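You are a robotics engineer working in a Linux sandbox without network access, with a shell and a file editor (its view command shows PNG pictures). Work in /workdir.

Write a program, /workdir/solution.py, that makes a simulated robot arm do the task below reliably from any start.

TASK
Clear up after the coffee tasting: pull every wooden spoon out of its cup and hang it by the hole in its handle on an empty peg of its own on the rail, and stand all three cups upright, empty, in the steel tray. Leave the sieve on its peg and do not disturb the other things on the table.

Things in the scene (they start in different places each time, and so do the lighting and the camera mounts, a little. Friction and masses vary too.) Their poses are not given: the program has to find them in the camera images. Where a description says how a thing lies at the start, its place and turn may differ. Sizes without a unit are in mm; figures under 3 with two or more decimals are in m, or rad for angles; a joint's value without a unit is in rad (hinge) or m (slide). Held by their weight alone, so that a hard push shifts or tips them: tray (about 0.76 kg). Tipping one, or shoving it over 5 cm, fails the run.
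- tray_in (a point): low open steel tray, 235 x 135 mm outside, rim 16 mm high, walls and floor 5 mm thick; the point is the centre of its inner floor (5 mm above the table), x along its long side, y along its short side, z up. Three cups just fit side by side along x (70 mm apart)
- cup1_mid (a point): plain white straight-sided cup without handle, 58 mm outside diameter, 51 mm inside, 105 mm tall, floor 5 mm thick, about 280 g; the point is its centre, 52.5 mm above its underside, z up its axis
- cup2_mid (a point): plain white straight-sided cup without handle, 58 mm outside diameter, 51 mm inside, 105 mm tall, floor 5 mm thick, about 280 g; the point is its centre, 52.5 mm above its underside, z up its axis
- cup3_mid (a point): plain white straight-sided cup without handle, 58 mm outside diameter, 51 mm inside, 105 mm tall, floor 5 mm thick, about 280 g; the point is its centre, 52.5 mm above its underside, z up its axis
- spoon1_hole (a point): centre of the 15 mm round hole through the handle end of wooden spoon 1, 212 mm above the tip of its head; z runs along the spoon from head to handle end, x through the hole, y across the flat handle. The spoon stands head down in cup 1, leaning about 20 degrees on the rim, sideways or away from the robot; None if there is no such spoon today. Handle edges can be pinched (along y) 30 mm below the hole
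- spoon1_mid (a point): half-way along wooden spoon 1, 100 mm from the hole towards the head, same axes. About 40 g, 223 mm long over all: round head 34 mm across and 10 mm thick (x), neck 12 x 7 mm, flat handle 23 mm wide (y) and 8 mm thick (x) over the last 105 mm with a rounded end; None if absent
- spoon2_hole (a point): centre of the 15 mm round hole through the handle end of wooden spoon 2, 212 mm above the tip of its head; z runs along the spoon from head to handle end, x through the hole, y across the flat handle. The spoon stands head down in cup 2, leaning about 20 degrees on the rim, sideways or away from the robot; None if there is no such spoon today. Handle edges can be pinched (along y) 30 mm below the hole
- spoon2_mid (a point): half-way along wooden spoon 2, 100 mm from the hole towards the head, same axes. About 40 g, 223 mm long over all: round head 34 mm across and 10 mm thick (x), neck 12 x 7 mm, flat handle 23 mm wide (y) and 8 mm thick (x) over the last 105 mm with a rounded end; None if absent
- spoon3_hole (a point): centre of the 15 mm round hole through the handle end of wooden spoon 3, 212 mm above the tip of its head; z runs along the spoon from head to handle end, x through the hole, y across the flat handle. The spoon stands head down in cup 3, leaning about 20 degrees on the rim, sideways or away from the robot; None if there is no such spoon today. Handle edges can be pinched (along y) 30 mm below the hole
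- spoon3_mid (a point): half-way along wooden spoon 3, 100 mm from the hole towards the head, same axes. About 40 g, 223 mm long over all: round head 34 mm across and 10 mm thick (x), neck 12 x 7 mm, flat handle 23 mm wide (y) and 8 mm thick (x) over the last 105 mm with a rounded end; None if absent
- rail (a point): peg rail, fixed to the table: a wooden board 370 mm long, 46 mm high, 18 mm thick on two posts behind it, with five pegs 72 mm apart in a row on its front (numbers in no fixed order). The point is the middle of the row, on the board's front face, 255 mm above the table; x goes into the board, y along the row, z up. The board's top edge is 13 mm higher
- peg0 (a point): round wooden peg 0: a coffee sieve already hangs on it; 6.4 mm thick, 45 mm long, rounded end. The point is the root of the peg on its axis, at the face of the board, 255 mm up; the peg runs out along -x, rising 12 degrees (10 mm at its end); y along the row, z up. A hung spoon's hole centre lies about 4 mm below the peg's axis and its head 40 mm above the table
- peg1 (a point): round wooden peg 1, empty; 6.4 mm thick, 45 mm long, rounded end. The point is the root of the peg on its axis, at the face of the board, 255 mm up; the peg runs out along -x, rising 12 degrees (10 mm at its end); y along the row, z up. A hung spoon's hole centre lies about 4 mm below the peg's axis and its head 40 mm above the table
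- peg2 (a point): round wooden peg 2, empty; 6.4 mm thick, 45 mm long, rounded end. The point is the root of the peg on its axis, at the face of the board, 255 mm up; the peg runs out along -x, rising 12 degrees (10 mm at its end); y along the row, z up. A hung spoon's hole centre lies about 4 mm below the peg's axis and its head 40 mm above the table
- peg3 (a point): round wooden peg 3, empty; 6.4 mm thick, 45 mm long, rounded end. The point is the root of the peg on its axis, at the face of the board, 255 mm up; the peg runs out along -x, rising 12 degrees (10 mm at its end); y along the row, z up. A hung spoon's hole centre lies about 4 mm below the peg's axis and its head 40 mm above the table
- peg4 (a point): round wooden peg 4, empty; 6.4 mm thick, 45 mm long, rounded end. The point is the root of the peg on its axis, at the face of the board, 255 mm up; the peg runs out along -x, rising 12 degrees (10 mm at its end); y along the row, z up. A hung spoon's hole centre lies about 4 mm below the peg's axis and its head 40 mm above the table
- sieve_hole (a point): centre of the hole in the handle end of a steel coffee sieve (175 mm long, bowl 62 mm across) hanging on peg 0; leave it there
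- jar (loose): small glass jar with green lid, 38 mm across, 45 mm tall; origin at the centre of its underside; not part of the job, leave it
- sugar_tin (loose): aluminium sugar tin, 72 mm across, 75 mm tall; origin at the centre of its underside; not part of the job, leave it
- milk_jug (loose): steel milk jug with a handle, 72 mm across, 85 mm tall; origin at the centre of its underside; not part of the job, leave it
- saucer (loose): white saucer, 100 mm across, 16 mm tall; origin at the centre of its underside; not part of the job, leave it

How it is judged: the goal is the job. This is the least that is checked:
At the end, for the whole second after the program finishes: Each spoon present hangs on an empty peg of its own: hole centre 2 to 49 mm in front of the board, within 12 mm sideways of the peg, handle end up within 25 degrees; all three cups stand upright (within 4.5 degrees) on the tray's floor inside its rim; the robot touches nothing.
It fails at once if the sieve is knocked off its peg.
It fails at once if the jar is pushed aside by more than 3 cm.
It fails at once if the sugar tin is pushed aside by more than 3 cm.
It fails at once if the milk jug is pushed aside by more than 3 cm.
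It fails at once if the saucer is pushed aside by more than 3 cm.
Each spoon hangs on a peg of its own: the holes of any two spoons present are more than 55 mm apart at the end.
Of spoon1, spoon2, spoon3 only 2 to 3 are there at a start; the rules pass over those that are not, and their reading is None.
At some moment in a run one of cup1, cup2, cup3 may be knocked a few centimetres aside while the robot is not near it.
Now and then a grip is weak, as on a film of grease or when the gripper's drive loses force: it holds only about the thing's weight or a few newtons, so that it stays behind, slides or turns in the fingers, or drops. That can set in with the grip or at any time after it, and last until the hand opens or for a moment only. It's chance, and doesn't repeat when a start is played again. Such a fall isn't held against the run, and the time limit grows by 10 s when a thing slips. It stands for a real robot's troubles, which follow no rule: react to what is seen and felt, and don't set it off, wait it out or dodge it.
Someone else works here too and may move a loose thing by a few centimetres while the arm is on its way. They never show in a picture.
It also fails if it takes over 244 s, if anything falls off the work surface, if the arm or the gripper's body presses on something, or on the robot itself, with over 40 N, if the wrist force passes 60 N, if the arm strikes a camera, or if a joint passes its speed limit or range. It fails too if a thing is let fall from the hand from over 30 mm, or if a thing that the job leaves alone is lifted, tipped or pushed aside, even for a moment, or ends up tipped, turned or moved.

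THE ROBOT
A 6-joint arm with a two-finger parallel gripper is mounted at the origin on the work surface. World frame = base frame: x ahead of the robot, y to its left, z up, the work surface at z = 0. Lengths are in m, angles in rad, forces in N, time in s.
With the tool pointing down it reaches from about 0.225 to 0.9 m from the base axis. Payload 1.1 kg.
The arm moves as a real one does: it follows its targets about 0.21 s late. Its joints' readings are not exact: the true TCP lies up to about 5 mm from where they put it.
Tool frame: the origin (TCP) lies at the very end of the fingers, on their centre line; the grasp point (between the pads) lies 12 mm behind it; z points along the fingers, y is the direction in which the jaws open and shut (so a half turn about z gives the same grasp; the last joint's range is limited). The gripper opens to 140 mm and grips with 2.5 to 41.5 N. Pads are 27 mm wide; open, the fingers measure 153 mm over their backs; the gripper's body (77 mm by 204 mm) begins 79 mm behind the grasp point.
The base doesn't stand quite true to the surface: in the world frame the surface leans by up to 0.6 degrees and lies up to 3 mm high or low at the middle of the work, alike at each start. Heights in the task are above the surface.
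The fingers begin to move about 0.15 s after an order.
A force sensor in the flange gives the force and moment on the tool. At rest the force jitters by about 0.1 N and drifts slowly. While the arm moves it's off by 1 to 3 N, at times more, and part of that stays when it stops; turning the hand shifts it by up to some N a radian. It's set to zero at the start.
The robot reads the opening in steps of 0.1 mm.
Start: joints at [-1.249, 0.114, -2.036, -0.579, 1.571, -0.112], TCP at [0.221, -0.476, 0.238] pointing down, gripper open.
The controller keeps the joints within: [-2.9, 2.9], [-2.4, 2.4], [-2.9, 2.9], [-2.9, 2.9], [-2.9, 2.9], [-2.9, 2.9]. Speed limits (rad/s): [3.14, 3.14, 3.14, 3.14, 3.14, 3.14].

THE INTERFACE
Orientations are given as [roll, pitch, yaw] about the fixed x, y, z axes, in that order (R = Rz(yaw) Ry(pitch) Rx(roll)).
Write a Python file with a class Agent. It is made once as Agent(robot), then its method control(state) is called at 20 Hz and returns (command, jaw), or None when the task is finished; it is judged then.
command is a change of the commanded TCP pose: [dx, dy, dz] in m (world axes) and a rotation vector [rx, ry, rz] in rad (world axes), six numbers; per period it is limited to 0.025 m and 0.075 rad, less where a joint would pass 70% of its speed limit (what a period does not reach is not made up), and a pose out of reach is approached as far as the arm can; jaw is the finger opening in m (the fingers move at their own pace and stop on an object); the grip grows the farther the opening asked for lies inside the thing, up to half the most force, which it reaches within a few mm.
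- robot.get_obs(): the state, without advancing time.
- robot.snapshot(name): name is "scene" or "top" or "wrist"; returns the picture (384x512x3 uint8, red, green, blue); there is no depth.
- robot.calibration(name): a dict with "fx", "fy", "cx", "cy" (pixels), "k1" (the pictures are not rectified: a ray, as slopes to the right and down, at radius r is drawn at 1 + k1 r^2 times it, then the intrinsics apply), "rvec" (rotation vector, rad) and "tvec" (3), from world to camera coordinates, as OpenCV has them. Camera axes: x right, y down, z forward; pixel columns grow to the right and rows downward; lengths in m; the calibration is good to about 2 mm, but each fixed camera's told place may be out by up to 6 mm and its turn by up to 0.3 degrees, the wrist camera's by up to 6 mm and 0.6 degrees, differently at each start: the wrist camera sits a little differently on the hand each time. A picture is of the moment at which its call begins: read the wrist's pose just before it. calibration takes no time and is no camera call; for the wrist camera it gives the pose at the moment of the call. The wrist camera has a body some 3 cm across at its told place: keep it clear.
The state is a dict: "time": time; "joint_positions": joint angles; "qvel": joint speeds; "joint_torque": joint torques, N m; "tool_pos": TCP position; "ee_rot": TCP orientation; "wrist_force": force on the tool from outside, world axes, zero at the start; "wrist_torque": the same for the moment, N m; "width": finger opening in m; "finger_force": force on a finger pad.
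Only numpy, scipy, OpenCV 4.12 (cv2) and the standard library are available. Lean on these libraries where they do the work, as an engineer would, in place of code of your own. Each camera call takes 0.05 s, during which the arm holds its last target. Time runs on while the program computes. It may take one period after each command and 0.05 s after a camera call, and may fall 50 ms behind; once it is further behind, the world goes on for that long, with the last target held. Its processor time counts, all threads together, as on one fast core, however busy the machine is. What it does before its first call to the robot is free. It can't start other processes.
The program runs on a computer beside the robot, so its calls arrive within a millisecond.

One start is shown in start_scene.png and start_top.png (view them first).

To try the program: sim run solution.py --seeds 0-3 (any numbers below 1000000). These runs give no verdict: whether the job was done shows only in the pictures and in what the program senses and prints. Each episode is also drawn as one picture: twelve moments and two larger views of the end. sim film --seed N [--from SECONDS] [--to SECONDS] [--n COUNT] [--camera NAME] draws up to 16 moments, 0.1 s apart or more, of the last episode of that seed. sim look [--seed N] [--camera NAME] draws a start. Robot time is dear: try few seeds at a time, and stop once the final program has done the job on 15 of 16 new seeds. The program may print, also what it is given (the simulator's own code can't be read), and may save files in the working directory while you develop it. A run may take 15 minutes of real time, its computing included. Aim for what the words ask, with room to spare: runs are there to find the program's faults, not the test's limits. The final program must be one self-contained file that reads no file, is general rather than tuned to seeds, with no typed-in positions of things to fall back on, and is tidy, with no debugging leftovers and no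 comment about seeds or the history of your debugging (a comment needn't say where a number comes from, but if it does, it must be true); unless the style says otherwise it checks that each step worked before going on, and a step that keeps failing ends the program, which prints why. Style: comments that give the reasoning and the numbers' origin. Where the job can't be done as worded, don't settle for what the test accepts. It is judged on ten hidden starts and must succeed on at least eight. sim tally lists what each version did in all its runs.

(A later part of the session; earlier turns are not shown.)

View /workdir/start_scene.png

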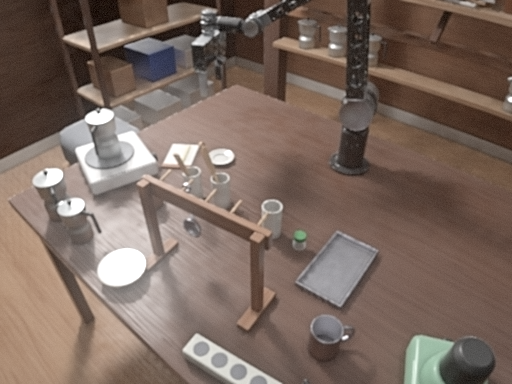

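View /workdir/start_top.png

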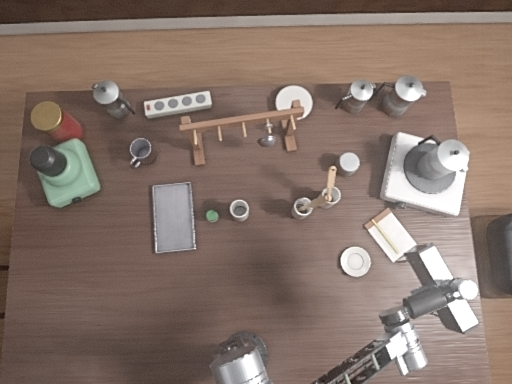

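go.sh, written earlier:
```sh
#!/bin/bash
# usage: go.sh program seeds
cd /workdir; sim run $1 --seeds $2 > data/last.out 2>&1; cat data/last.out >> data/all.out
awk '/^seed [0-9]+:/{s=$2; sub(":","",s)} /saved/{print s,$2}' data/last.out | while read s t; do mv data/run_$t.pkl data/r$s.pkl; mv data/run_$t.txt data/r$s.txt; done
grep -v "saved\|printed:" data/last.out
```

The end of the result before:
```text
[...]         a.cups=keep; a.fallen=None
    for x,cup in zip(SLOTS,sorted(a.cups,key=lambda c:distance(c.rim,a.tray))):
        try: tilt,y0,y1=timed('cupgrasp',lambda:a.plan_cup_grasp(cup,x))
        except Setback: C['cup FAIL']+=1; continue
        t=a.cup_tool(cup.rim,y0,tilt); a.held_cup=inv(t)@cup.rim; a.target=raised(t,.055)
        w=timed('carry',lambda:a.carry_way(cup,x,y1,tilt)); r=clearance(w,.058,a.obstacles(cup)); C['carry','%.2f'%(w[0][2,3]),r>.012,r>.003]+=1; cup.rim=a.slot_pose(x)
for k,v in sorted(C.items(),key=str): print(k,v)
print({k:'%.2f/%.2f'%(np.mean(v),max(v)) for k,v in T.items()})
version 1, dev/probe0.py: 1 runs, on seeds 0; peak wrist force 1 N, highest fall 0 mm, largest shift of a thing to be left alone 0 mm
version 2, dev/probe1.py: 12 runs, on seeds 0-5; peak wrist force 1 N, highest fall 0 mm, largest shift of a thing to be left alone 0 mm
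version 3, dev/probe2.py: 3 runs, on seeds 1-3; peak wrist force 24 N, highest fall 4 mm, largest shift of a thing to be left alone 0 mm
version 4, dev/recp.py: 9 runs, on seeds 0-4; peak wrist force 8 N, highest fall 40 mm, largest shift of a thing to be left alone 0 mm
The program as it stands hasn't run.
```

```bash
cd /workdir && sed -n 1150,1262p solution.py
```

```bash
cd /workdir && dev/go.sh dev/rec.py 0,2,4,5
```

```text
                    return True
        return False

    @staticmethod
    def on_peg(rail, peg, out, held):
        """Tool pose that puts the hole on a peg's axis, out from its root.

        The spoon leans half the peg's 12 degrees: the peg goes through nearly square, and the
        head stays well away from the cups.  It leans more if the wrist would else come too low.
        """
        slope = np.clip(np.arccos(-held[2, 2]) - radians(62), radians(6), radians(12))
        return rail @ frame(PEG_ROOTS[peg] + out * PEG_AXIS, slope * EY) @ inv(held)

    def plan_hanging(self, start, held, obstacles):
        """(room, peg, way): the free peg with most room, and the way to the place in front of it."""
        without_rail, options = self.obstacles(self.rail, self.fallen), []
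        head_height = apply(start @ held, HEAD)[2] - self.table()
        for peg in set(range(5)) - set(self.hung) - {self.sieve}:
            front, threaded = (self.on_peg(self.rail, peg, out, held) for out in (0.078, 0.024))
            room = clearance([front, threaded], 0.045, without_rail, held)
            for height in (0.14, 0.25):  # of the head: over the cups only, or over the other spoons too
                up = raised(start, max(height - head_height, 0))
                way = [up, raised(front, height - 0.06), front]
                if head_height < 0.1:  # a spoon from the table swings upright only when it has risen by its length
                    way.insert(1, raised(up, 0.17))
                gap = min(room, clearance([start, *way], HANDLE_WIDTH, obstacles, held))
                options.append((min(gap, 0.02) - 0.03 * height - 0.005 * distance(front, start), gap, peg, way))
        return max(options, key=lambda option: option[0])[1:]

    def hang(self, held):
        room, peg, way = self.plan_hanging(self.target, held, self.obstacles())
        if room < 0:
            raise GiveUp("no free peg can be reached with the spoon")
        yield from self.move(*way, speed=0.25)
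        rail, aim = self.rail, np.zeros(3)
        for attempt in range(5):
            # Line up with the hole 11 mm short of the peg's tip, until a new look agrees.
            for _ in range(4):
                yield from self.wait(0.15)  # the arm creeps the last mm
                view = self.look()
                held, _ = measure_held_spoon(view, held)
                rail, quality = fit_rail([view], rail)
                if quality < 0.3:
                    raise GiveUp("the pegs are not seen from in front of the rail")
                ready = frame(aim) @ self.on_peg(rail, peg, 0.063, held)
                if distance(ready @ held, view.hand @ held) < 0.002:
                    break
                yield from self.move(ready, speed=0.05, force_limit=10)
            # 24 mm from the board the finger tips, which stand out 17 mm, are still clear of it.
            along = rail[:3, :3] @ PEG_AXIS
            force = yield from self.try_move([frame(-d * along) @ ready for d in (0.004, 0.039)], 0.025, 6)
            if force is None:
                now, _ = measure_held_spoon(self.look(), held)
                if abs(apply(inv(held), now[:3, 3])[0]) < 0.008:
                    break  # the handle has passed the tip by 20 mm without being held back by it
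            yield from self.move(ready, speed=0.04)
            # The round tip pushes the hole's edge towards the middle; a flat miss is mostly in height.
            sideways = np.zeros(3) if force is None else force - along * (force @ along)
            aim = aim + 0.003 * unit(sideways) if norm(sideways) > 3 else (0.004, -0.004)[attempt % 2] * EZ
            print(f"{self.state['time']:.0f} s: the peg missed the hole")
        else:
            raise GiveUp("the peg does not go through the spoon's hole")
        yield from self.let_hang(rail, peg)

    def let_hang(self, rail, peg):
        yield from self.try_move([raised(self.target, -0.003)], 0.015, 4)
        yield from self.release(0.045)
        yield from self.move(self.target @ frame(-0.07 * EZ), speed=0.12)
        spoon = find_hung_spoon([self.look()], rail, peg, whole=False)  # the head may still swing
        if spoon is None:
            raise Setback("the spoon did not stay on the peg")
        self.hung[peg] = spoon

    # --------------------------------------------------------------------------------- cups

    def slot_pose(self, slot):
        return self.tray @ frame((slot, 0, TRAY_WALL + CUP_HEIGHT))

    def stow_cups(self):
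        while not all(self.stands_in_tray(cup) for cup in self.cups):
            # Filling from the robot's end leaves the far end of the tray in view.  A cup that stands
            # between two slots goes first; then the nearest, which clears the way for the rest.
            moves = [(not self.stands_in_tray(cup), distance(cup.rim, self.tray), norm(place[:2, 3]), index, slot)
                     for index, cup in enumerate(self.cups) for slot in SLOTS for place in [self.slot_pose(slot)]
                     if min(distance(cup.rim, self.slot_pose(other)) for other in SLOTS) > 0.008 or not self.stands_in_tray(cup)
                     if all(distance(other.rim, place) > 0.063 for other in self.cups if other is not cup)]
            if not moves:
                raise Setback("the tray has no free place")
            *_, index, slot = min(moves)
            yield from self.stow(self.cups[index], slot)

    # The pads reach 30 mm down the cup and it is carried 55 mm up: if it slips it falls free of the
    # fingers, so that they cannot drag it over, and not far enough to topple.
    CUP_BITE, CUP_LIFT, CUP_OPENING = 0.03, 0.055, 0.09

    def cup_tool(self, rim, yaw, tilt):
        return rim @ pointing_down((0.012 - self.CUP_BITE) * EZ, yaw - heading(rim[:3, 0]), tilt) @ GRASP_POINT

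    def plan_cup_grasp(self, cup, slot):
        """(tilt, yaw at the cup, yaw at the tray) that leave the hand most room at both ends."""
        obstacles, options = self.obstacles(cup), []
        for tilt in radians([0, 12, 24]):
            ends = []
            for rim, wish in ((cup.rim, heading(self.rail[:3, 0])), (self.slot_pose(slot), heading(self.tray[:3, 0]))):
                choices = []
                for turn in radians([0, -20, 20, -40, 40, -65, 65, -90, 90]):
                    tool = self.cup_tool(rim, wish + turn, tilt)
                    room = clearance([tool, raised(tool, 0.09)], self.CUP_OPENING, obstacles)
                    choices.append((min(room, 0.025) - 0.005 * abs(turn), room, wish + turn))
                    if room > 0.025:
                        break
                ends.append(max(choices))
            options.append((ends[0][0] + ends[1][0] - 0.005 * abs(tilt - radians(12)), min(ends[0][1], ends[1][1]),
```

```text
seed 0: ran (149.22 s, 8.12 s of it while the program computed)
  peaks (forces smoothed over 0.04 s; joint_speed as a share of its limit): {'wrist_N': 2.05, 'joint_speed': 0.54}; upsets: ['cup1 knocked at 43.0 s']
    6.2 #5 survey: sieve 3 hung [] cups [([481, -127, 103], None), ([489, -323, 101], 68), ([524, 34, 103], 74)] clutter 840 in tray [] fallen None
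    12.7 #8 FORCE DROP 0.2 s after grip, z 164
    13 s: the grip has gone weak
    20.4 #14 survey: sieve 3 hung [] cups [([481, -127, 103], None), ([489, -323, 101], 69), ([524, 34, 103], 74)] clutter 833 in tray [] fallen None
    26.5 #17 FORCE DROP 0.2 s after grip, z 162
    27 s: the grip has gone weak
    34.4 #23 survey: sieve 3 hung [] cups [([481, -127, 103], None), ([489, -323, 101], 70), ([524, 34, 103], 74)] clutter 833 in tray [] fallen None
    67 s: a cup still holds a spoon
    74.1 #48 survey: sieve 3 hung [0, 4] cups [([490, -322, 101], None), ([481, -127, 103], None), ([476, 41, 103], 123)] clutter 826 in tray [] fallen None
    83 s: the spoon is not between the fingers
    90.5 #59 survey: sieve 3 hung [0, 4] cups [([490, -322, 101], None), ([481, -127, 103], None), ([476, 41, 103], 116)] clutter 825 in tray [] fallen None
    96 s: the spoon is not between the fingers
    104.2 #68 survey: sieve 3 hung [0, 4] cups [([490, -322, 101], None), ([481, -127, 103], None), ([476, 41, 103], 121)] clutter 831 in tray [] fallen None
    111 s: the spoon is not between the fingers
    118.3 #77 survey: sieve 3 hung [0, 4] cups [([490, -322, 101], None), ([481, -127, 103], None), ([476, 41, 103], 121)] clutter 828 in tray [] fallen None
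    125 s: the spoon is not between the fingers
    132.7 #86 survey: sieve 3 hung [0, 4] cups [([490, -322, 101], None), ([481, -127, 103], None), ([476, 41, 103], 121)] clutter 827 in tray [] fallen None
    139 s: the spoon is not between the fingers
    147.1 #95 survey: sieve 3 hung [0, 4] cups [([490, -322, 101], None), ([481, -127, 103], None), ([476, 41, 103], 124)] clutter 824 in tray [] fallen None
    Stopped after 147 s: five tries in a row have brought no progress; 2 of 3 spoons hang, 3 cups stand, 0 of them in the tray.
seed 2: ran (105.25 s, 8.4 s of it while the program computed)
  peaks (forces smoothed over 0.04 s; joint_speed as a share of its limit): {'wrist_N': 6.64, 'joint_speed': 0.36}; upsets: ['tray was moved 19 mm at 41.2 s', 'cup3 knocked at 47.8 s']
    6.2 #5 survey: sieve 1 hung [] cups [([473, -388, 102], 11), ([496, -37, 102], None), ([449, -181, 103], -32)] clutter 861 in tray [] fallen None
    28.9 #17 FORCE DROP 2.3 s after grip, z 297
    54 s: the thing slipped out of the fingers
    60.7 #34 survey: sieve 1 hung [0, 3] cups [([421, -148, 103], None), ([472, -388, 102], None), ([470, 227, 107], None)] clutter 862 in tray [[-72.0, -2.0, 108.0]] fallen None
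    103.1 #50 survey: sieve 1 hung [0, 3] cups [([470, 227, 107], None), ([542, 237, 107], None), ([612, 248, 107], None)] clutter 878 in tray [[-72.0, -1.0, 107.0], [0.0, -1.0, 107.0], [72.0, -0.0, 107.0]] fallen None
    Done after 103 s: 2 of 2 spoons hang, 3 cups stand, 3 of them in the tray.
seed 4: ran (88.38 s, 7.17 s of it while the program computed)
  peaks (forces smoothed over 0.04 s; joint_speed as a share of its limit): {'wrist_N': 7.45, 'joint_speed': 0.53}
    6.2 #5 survey: sieve 0 hung [] cups [([441, -185, 103], 53), ([407, -318, 103], -64), ([420, 16, 103], None)] clutter 877 in tray [] fallen None
    86.3 #42 survey: sieve 0 hung [1, 2] cups [([441, 306, 105], None), ([512, 309, 107], None), ([368, 304, 104], None)] clutter 876 in tray [[-1.0, -1.0, 109.0], [71.0, -1.0, 111.0], [-73.0, -0.0, 108.0]] fallen None
    Done after 86 s: 2 of 2 spoons hang, 3 cups stand, 3 of them in the tray.
seed 5: ran (111.22 s, 8.67 s of it while the program computed)
  peaks (forces smoothed over 0.04 s; joint_speed as a share of its limit): {'wrist_N': 9.46, 'joint_speed': 0.51}; upsets: ['cup3 knocked at 50.3 s']
    6.1 #5 survey: sieve 1 hung [] cups [([443, -281, 101], None), ([499, 59, 103], -41), ([531, -210, 102], -62)] clutter 810 in tray [] fallen None
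    11.8 #8 FORCE DROP 0.2 s after grip, z 164
    12 s: the grip has gone weak
    19.0 #14 survey: sieve 1 hung [] cups [([443, -281, 102], None), ([499, 59, 103], -41), ([531, -210, 102], -61)] clutter 797 in tray [] fallen None
    81 s: the thing slipped out of the fingers
    87.6 #48 survey: sieve 1 hung [0, 2] cups [([462, -321, 102], None), ([418, 270, 106], None), ([347, 278, 106], None)] clutter 818 in tray [[0.0, -1.0, 106.0], [-71.0, -0.0, 106.0]] fallen None
    109.2 #59 survey: sieve 1 hung [0, 2] cups [([418, 270, 106], None), ([489, 261, 108], None), ([347, 278, 106], None)] clutter 831 in tray [[0.0, 0.0, 105.0], [71.0, -0.0, 107.0], [-71.0, 0.0, 106.0]] fallen None
    Done after 109 s: 2 of 2 spoons hang, 3 cups stand, 3 of them in the tray.
seed 0 drawn, picture: /workdir/pics/film_29_0.png
seed 2 drawn, picture: /workdir/pics/film_29_2.png
seed 4 drawn, picture: /workdir/pics/film_29_4.png
seed 5 drawn, picture: /workdir/pics/film_29_5.png
4 run
```

```bash
cd /workdir && sed -n 1,200p data/r0.txt | grep -v "move v" | sed -n 60,170p; cat dev/show.py
```

View /workdir/pics/film_29_0.png

```text
34.4 #23 fit_rim [801.2 270.1 102.7] [-0.  0. -0.] q 0.31
34.4 #23 fit_rim [800.1 270.1 101.6] [0.1 4.7 0. ] q 0.28
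34.4 #23 best_spoon [ 445.5 -166.2  204.1] [  -0.   17. -132.] q 0.87
34.4 #23 best_spoon [ 517.1 -268.2  199.6] [ 0. 22. 63.] q 7.13
34.4 #23 fit_standing_spoon [ 512.4 -268.3  200. ] [ 1.2 21.9 73.7] q 0.80
34.4 #23 best_spoon [545.8  90.9 201. ] [-0. 22. 69.] q 8.87
34.4 #23 fit_standing_spoon [541.1  91.6 201.4] [ 0.7 21.7 76.5] q 0.82
34.4 #23 fit_tray [547.  249.4   0.9] [0.  0.  5.3] q 0.99
34.4 #23 fit_tray [545.6 249.7   0.6] [-0.   0.   5.2] q 0.99
34.4 #23 best_spoon [ 632.3 -219.9  254.5] [-0.3  0.  -8.5] q 1.36
34.4 #23 best_spoon [ 654.5 -150.4  251.5] [-0.3  0.  -8.5] q 0.66
34.4 #23 best_spoon [650.6 -77.  254.2] [-0.3  0.  -8.5] q 1.46
34.4 #23 best_spoon [689.3  62.8 249.6] [-0.3  0.  -8.5] q 0.67
34.4 #23 survey: sieve 3 hung [] cups [([481, -127, 103], None), ([489, -323, 101], 70), ([524, 34, 103], 74)] clutter 833 in tray [] fallen None
38.5 #25 fit_rim [ 489.9 -324.7  100.8] [ 0.  0. -0.] q 0.83
38.5 #25 best_spoon [ 514.8 -268.8  199.1] [ 0. 22. 66.] q 10.99
38.5 #25 fit_standing_spoon [ 513.1 -270.6  200.4] [ 2.  21.  73.3] q 0.93
38.5 #25 fit_rim [ 489.9 -324.7  100.1] [0. 0. 0.] q 0.88
38.5 #25 fit_standing_spoon [ 513.3 -269.8  198.9] [ 4.1 21.2 79.1] q 0.88
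42.2 #27 held spoon [ 24.    0.9 -27.1] [176.5 -54.8   4.5] q 0.00
44.7 #28 held spoon [ 24.4   0.7 -27.8] [177.7 -54.3   2.8] q 0.00
44.7 #28 fit_rail [681.5 -82.6 250.5] [-0.1 -0.  -8.1] q 0.98
45.6 #29 held spoon [ 24.3   0.8 -27.7] [176.6 -54.3   4.1] q 0.00
45.6 #29 fit_rail [681.5 -82.7 250.5] [-0.  -0.  -8.2] q 0.91
47.6 #30 held spoon [ 24.4   0.6 -27.8] [176.8 -54.2   3.9] q 0.00
49.7 #31 best_spoon [ 645.4 -223.   249.8] [-0.  -0.  -8.2] q 4.95
52.6 #33 fit_rim [478.   39.3 102.5] [-0. -0.  0.] q 0.87
52.6 #33 best_spoon [502.9  95.2 200.8] [-0. 22. 66.] q 9.15
52.6 #33 fit_standing_spoon [502.   95.7 201.3] [-3.7 21.2 55.6] q 0.90
54.9 #35 fit_rim [477.6  39.7 101.8] [-0.  0.  0.] q 0.89
54.9 #35 best_spoon [505.4  94.2 200. ] [ 0. 22. 63.] q 11.86
54.9 #35 fit_standing_spoon [501.8  94.7 200.3] [-2.2 21.7 59.3] q 0.98
54.9 #35 fit_rim [477.7  39.5 100.8] [0. 0. 0.] q 0.90
54.9 #35 fit_standing_spoon [501.7  94.9 199.3] [-1.3 21.9 62. ] q 0.94
58.7 #37 held spoon [ 24.3   0.8 -27.2] [-178.5  -54.7   -1.8] q 0.00
60.9 #38 held spoon [ 24.5   0.8 -27.5] [-177.   -54.4   -3.6] q 0.00
60.9 #38 fit_rail [682.8 -83.6 251.1] [-0.3  0.  -8.3] q 0.94
61.8 #39 held spoon [ 24.1   0.6 -27.2] [-174.3  -54.4   -6.9] q 0.00
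61.8 #39 fit_rail [683.3 -83.7 250.9] [-0.2  0.  -8. ] q 0.88
63.8 #40 held spoon [ 24.5   0.7 -27.4] [-174.7  -54.4   -6.6] q 0.00
66.0 #41 best_spoon [693.7  60.2 248.5] [-0.2  0.  -8. ] q 5.72
67.3 #42 fit_rim [476.6  39.5 102.3] [0. 0. 0.] q 0.88
67.3 #42 best_spoon [455.2  87.4 203.7] [  0.  17. 114.] q 4.21
67.3 #42 fit_standing_spoon [452.4  89.8 206.3] [ -3.5  16.6 104.6] q 0.52
74.1 #48 fit_rim [ 489.9 -322.4  101.1] [ 0.  0. -0.] q 0.99
74.1 #48 fit_rim [ 489.9 -322.5  100.7] [1.1 2.2 0. ] q 1.00
74.1 #48 fit_rim [ 480.6 -127.4  102.9] [-0.  0.  0.] q 0.91
74.1 #48 fit_rim [ 480.8 -127.3  102.7] [-0.   3.8 -0. ] q 0.93
74.1 #48 fit_rim [476.1  40.7 102.8] [-0. -0.  0.] q 0.82
74.1 #48 fit_rim [476.1  40.7 101.7] [-3.9 -3.5  0.1] q 0.89
74.1 #48 fit_rim [800.5 269.9 103.6] [-0.  0.  0.] q 0.30
74.1 #48 fit_rim [799.6 270.  102.7] [-0.3  4.3 -0. ] q 0.30
74.1 #48 fit_rim [805.5 238.2 102.8] [ 0.  0. -0.] q 0.23
74.1 #48 fit_rim [802.3 238.7 103.7] [5.6 9.6 0.5] q 0.31
74.1 #48 best_spoon [ 440.9 -303.6  202.5] [ -0.  17. 159.] q 2.35
74.1 #48 best_spoon [447.2 -76.  201.2] [  0.  22. 123.] q 0.80
74.1 #48 best_spoon [448.3  95.2 201.1] [ -0.  22. 117.] q 4.64
74.1 #48 fit_standing_spoon [448.6  91.7 204.6] [ -1.   18.9 120.4] q 0.38
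74.1 #48 fit_tray [547.  249.4   1.4] [0.  0.  5.3] q 1.00
74.1 #48 fit_tray [545.2 249.5   1.6] [-0.  -0.   5.2] q 0.99
74.1 #48 best_spoon [ 646.8 -222.1  251.4] [-0.3  0.  -8.5] q 4.54
74.1 #48 best_spoon [ 654.5 -150.4  251.5] [-0.3  0.  -8.5] q 0.57
74.1 #48 best_spoon [650.6 -77.  254.2] [-0.3  0.  -8.5] q 1.58
74.1 #48 best_spoon [689.3  62.8 249.6] [-0.3  0.  -8.5] q 4.55
74.1 #48 survey: sieve 3 hung [0, 4] cups [([490, -322, 101], None), ([481, -127, 103], None), ([476, 41, 103], 123)] clutter 826 in tray [] fallen None
78.4 #50 fit_rim [477.7  40.2 102.3] [-0. -0.  0.] q 0.92
78.4 #50 best_spoon [444.7  81.  203.7] [ -0.  17. 129.] q 5.67
78.4 #50 fit_standing_spoon [441.9  83.4 206.2] [  0.9  17.1 128.6] q 0.26
78.4 #50 fit_rim [477.7  40.3 101.7] [-0. -0.  0.] q 0.93
78.4 #50 fit_standing_spoon [442.9  80.9 206.7] [  1.3  15.7 132. ] q 0.20
80.6 #52 fit_rim [477.9  40.2 102.3] [-0. -0.  0.] q 0.92
80.6 #52 best_spoon [447.   82.6 203.7] [ -0.  17. 126.] q 5.39
80.6 #52 fit_standing_spoon [445.8  89.3 206.7] [-6.1 15.3 98.1] q 0.34
80.6 #52 fit_rim [478.   40.1 102.5] [-0. -0.  0.] q 0.89
80.6 #52 fit_standing_spoon [447.9  89.9 207.6] [-5.  14.9 94.6] q 0.20
90.5 #59 fit_rim [ 489.9 -322.4  101. ] [ 0.  0. -0.] q 0.99
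90.5 #59 fit_rim [ 489.9 -322.5  100.6] [1.2 2.1 0. ] q 1.00
90.5 #59 fit_rim [ 480.6 -127.4  102.9] [-0.  0.  0.] q 0.91
90.5 #59 fit_rim [ 480.8 -127.3  102.8] [-0.1  3.7 -0. ] q 0.94
90.5 #59 fit_rim [476.1  40.6 102.9] [-0. -0.  0.] q 0.83
90.5 #59 fit_rim [476.1  40.6 101.9] [-3.5 -3.3  0.1] q 0.89
90.5 #59 fit_rim [801.5 270.9 102.6] [-0. -0. -0.] q 0.30
90.5 #59 fit_rim [800.4 271.  101.8] [-0.6  4.2 -0. ] q 0.33
import sys,pickle,cv2,numpy as np
f=sys.argv[1]; cols=int(sys.argv[2]); sc=float(sys.argv[3]); S=pickle.load(open(f,'rb'))[0]
idx=eval(sys.argv[4]) if len(sys.argv)>4 else range(len(S))
ims=[]
for i in idx:
    im=cv2.resize(S[i][3][...,::-1],None,fx=sc,fy=sc,interpolation=cv2.INTER_CUBIC); cv2.putText(im,'%d t=%.1f'%(i,S[i][1]['time']),(4,14),0,.5,(0,255,255)); ims.append(im)
while len(ims)%cols: ims.append(np.zeros_like(ims[0]))
cv2.imwrite('/workdir/dev/m.png',np.vstack([np.hstack(ims[i:i+cols]) for i in range(0,len(ims),cols)]))
```

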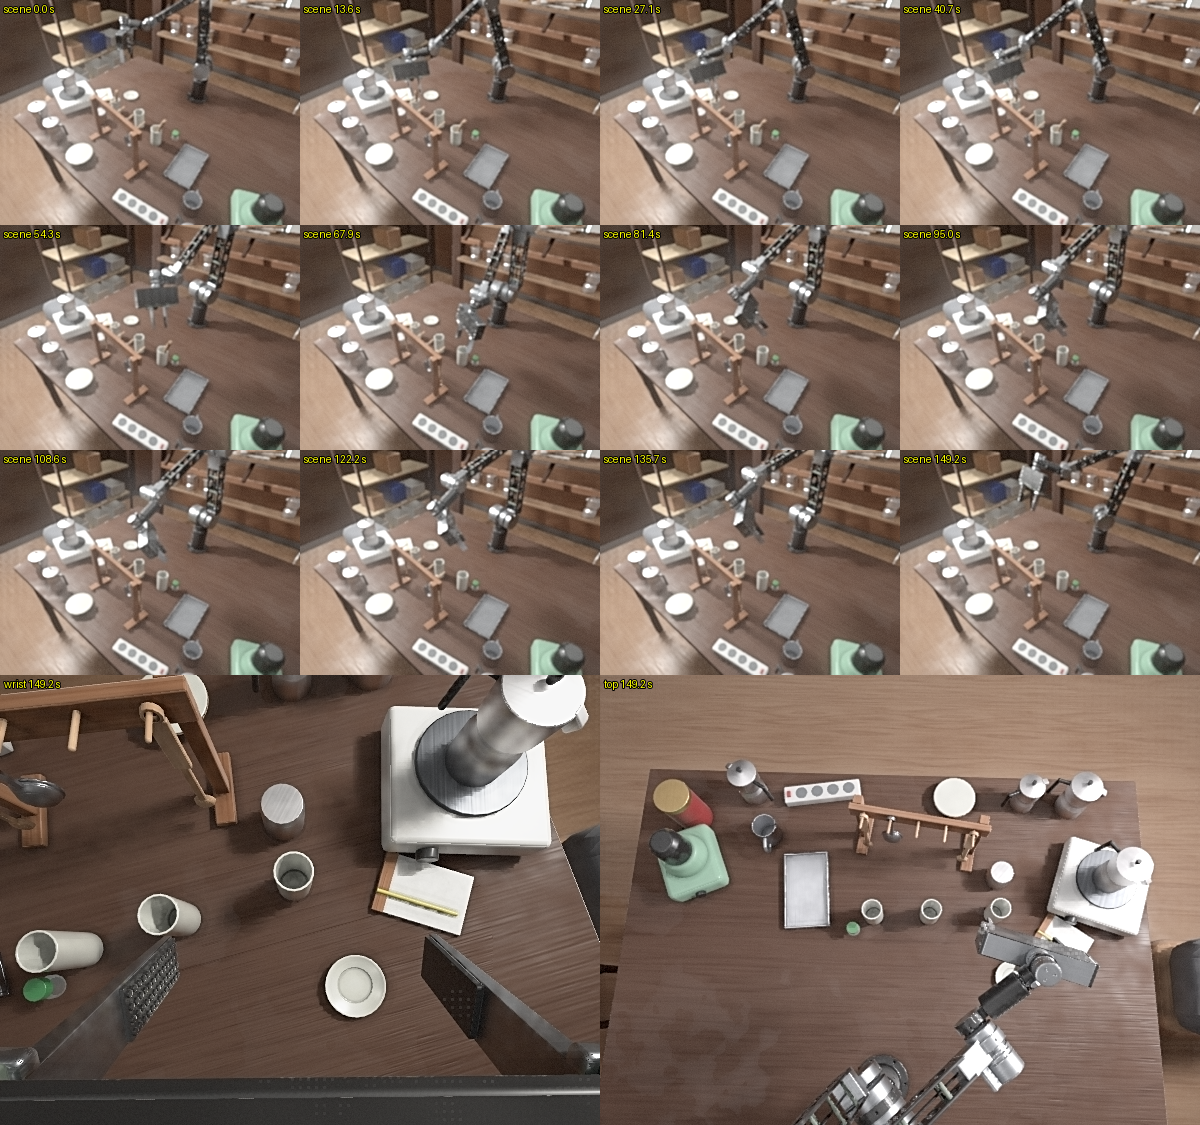

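```bash
cd /workdir && cat dev/off.py dev/t4.py; ls -la data/*.pkl; python3 dev/show.py data/r0.pkl 2 1.2 "[43,44,45,46]"
```

View /workdir/dev/m.png

```text
import sys; sys.path.insert(0,'/workdir')
import pickle,time,numpy as np,cv2,solution as S
from solution import *
from rec import eul,fmt
def load(f,idx=None):
    sh=pickle.load(open(f,'rb'))[0]; V=[]
    for n,o,c,im in sh:
        v=View(im,c); v.rgb=cv2.undistort(im,v.matrix,np.array([c['k1'],0,0,0])); v.t=o['time']
        if n=='wrist': v.hand=S.Agent.tool(None,o); v.opening=o['width']
        V.append(v)
    C=calibrate_mount([V[i] for i in (idx or range(2,6))])
    for v in V:
        if v.hand is not None: v.correct_mount(C)
    return V
def sheet(ims,cols,f='/workdir/dev/m.png'):
    h=max(i.shape[0] for i in ims); w=max(i.shape[1] for i in ims)
    ims=[cv2.copyMakeBorder(i,0,h-i.shape[0],0,w-i.shape[1],0) for i in ims]
    while len(ims)%cols: ims.append(np.zeros_like(ims[0]))
    cv2.imwrite(f,np.vstack([np.hstack(ims[i:i+cols]) for i in range(0,len(ims),cols)]))
def overlay(v,pts,z=1,col=(0,255,0),im=None):
    if im is None:
        im=cv2.resize((v.rgb[...,::-1]*(.55+.45*v.valid[...,None])).astype(np.uint8),None,fx=z,fy=z,interpolation=cv2.INTER_CUBIC)
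    for p in v.project(np.array(pts)): cv2.circle(im,tuple(np.clip((p+.5)*z,-9e3,9e3).astype(int).tolist()),1,col,-1)
    return im
from off import *
A=S.Agent(None)
# lying spoon scores with / without a spoon
ms=S.match_shape
def g(*a,**k):
    r=ms(*a,**k); print('   match',fmt(r[0]),'%.2f'%r[1]); return r
bs=S.best_spoon
def h(*a,**k):
    r=bs(*a,**k); print('   best %.1f'%r[1],end=''); return r
S.best_spoon=h
for k,i0 in ((4,18),(1,56),(2,38),(3,57)):
    V=load(f'../data/r{k}.pkl'); W=V[i0:i0+4]; A.rail,_=fit_rail(V[2:6],find_rail(V[0])); A.sieve=find_sieve(V[2:6],A.rail)
    print(k,'first'); A.cups=[Cup(r,find_standing_spoon(V[2:6],r)) for r in find_cups(V[2:6],A.table())]
    print('\n later');A.cups=[Cup(r,find_standing_spoon(W,r)) for r in find_cups(W,A.table())]
    print('\n whole',['%.1f'%bs(W,[A.rail@frame(PEG_ROOTS[p]+a*PEG_AXIS-.004*EZ) for a in np.arange(.004,.046,.003)],True)[1] for p in range(5)]); A.hung={p:s for p in range(5) if (s:=find_hung_spoon(W,A.rail,p)) is not None}; print(A.hung.keys())
    S.match_shape=g; t=time.time(); A.find_fallen_spoon(W+[V[i0+4]]); S.match_shape=ms; print(time.time()-t,None if A.fallen is None else fmt(A.fallen))
# held cups
import re
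ims=[]
for k in (1,2,3):
    V=load(f'../data/r{k}.pkl'); prev=None
    for i,v in enumerate(V):
        if v.hand is not None and .055<v.opening<.06:
            tilt=np.arccos(-v.hand[2,2]); pr=v.hand@inv(pointing_down(-.018*EZ,0,tilt)@GRASP_POINT)
            res=[fit_rim([v],pr,.01,start=raised(pr,-d)) for d in (0,.012,.024)]
            print(k,i,*['%s %.2f'%((r[:3,3]-pr[:3,3])*1e3,q) for r,q in res])
            r,q=max(res,key=lambda x:x[1])
            if q<.66:
                c=((v.project(r[:3,3]))*3).astype(int); im=overlay(v,apply(r,circle(RIM_RADIUS,48)[0]),3); ims.append(im[c[1]-190:c[1]+190,c[0]-190:c[0]+190])
sheet(ims[:10],5)
-rw-r--r-- 1 agent agent 12132461 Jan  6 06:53 data/close_1.pkl
-rw-r--r-- 1 agent agent 12098894 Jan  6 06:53 data/close_2.pkl
-rw-r--r-- 1 agent agent 12099395 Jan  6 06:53 data/close_3.pkl
-rw-r--r-- 1 agent agent   138014 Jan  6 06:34 data/probe0.pkl
-rw-r--r-- 1 agent agent 58046393 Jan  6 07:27 data/r0.pkl
-rw-r--r-- 1 agent agent 37797369 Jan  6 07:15 data/r1.pkl
-rw-r--r-- 1 agent agent 31050792 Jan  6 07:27 data/r2.pkl
-rw-r--r-- 1 agent agent 38304233 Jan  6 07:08 data/r3.pkl
-rw-r--r-- 1 agent agent 26173568 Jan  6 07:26 data/r4.pkl
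-rw-r--r-- 1 agent agent 36418347 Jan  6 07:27 data/r5.pkl
-rw-r--r-- 1 agent agent  4795346 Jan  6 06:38 data/survey_0.pkl
-rw-r--r-- 1 agent agent  4795346 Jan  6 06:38 data/survey_1.pkl
-rw-r--r-- 1 agent agent  4795346 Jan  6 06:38 data/survey_2.pkl
-rw-r--r-- 1 agent agent  4795346 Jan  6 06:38 data/survey_3.pkl
-rw-r--r-- 1 agent agent  4795346 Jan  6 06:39 data/survey_4.pkl
-rw-r--r-- 1 agent agent  4795346 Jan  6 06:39 data/survey_5.pkl
```

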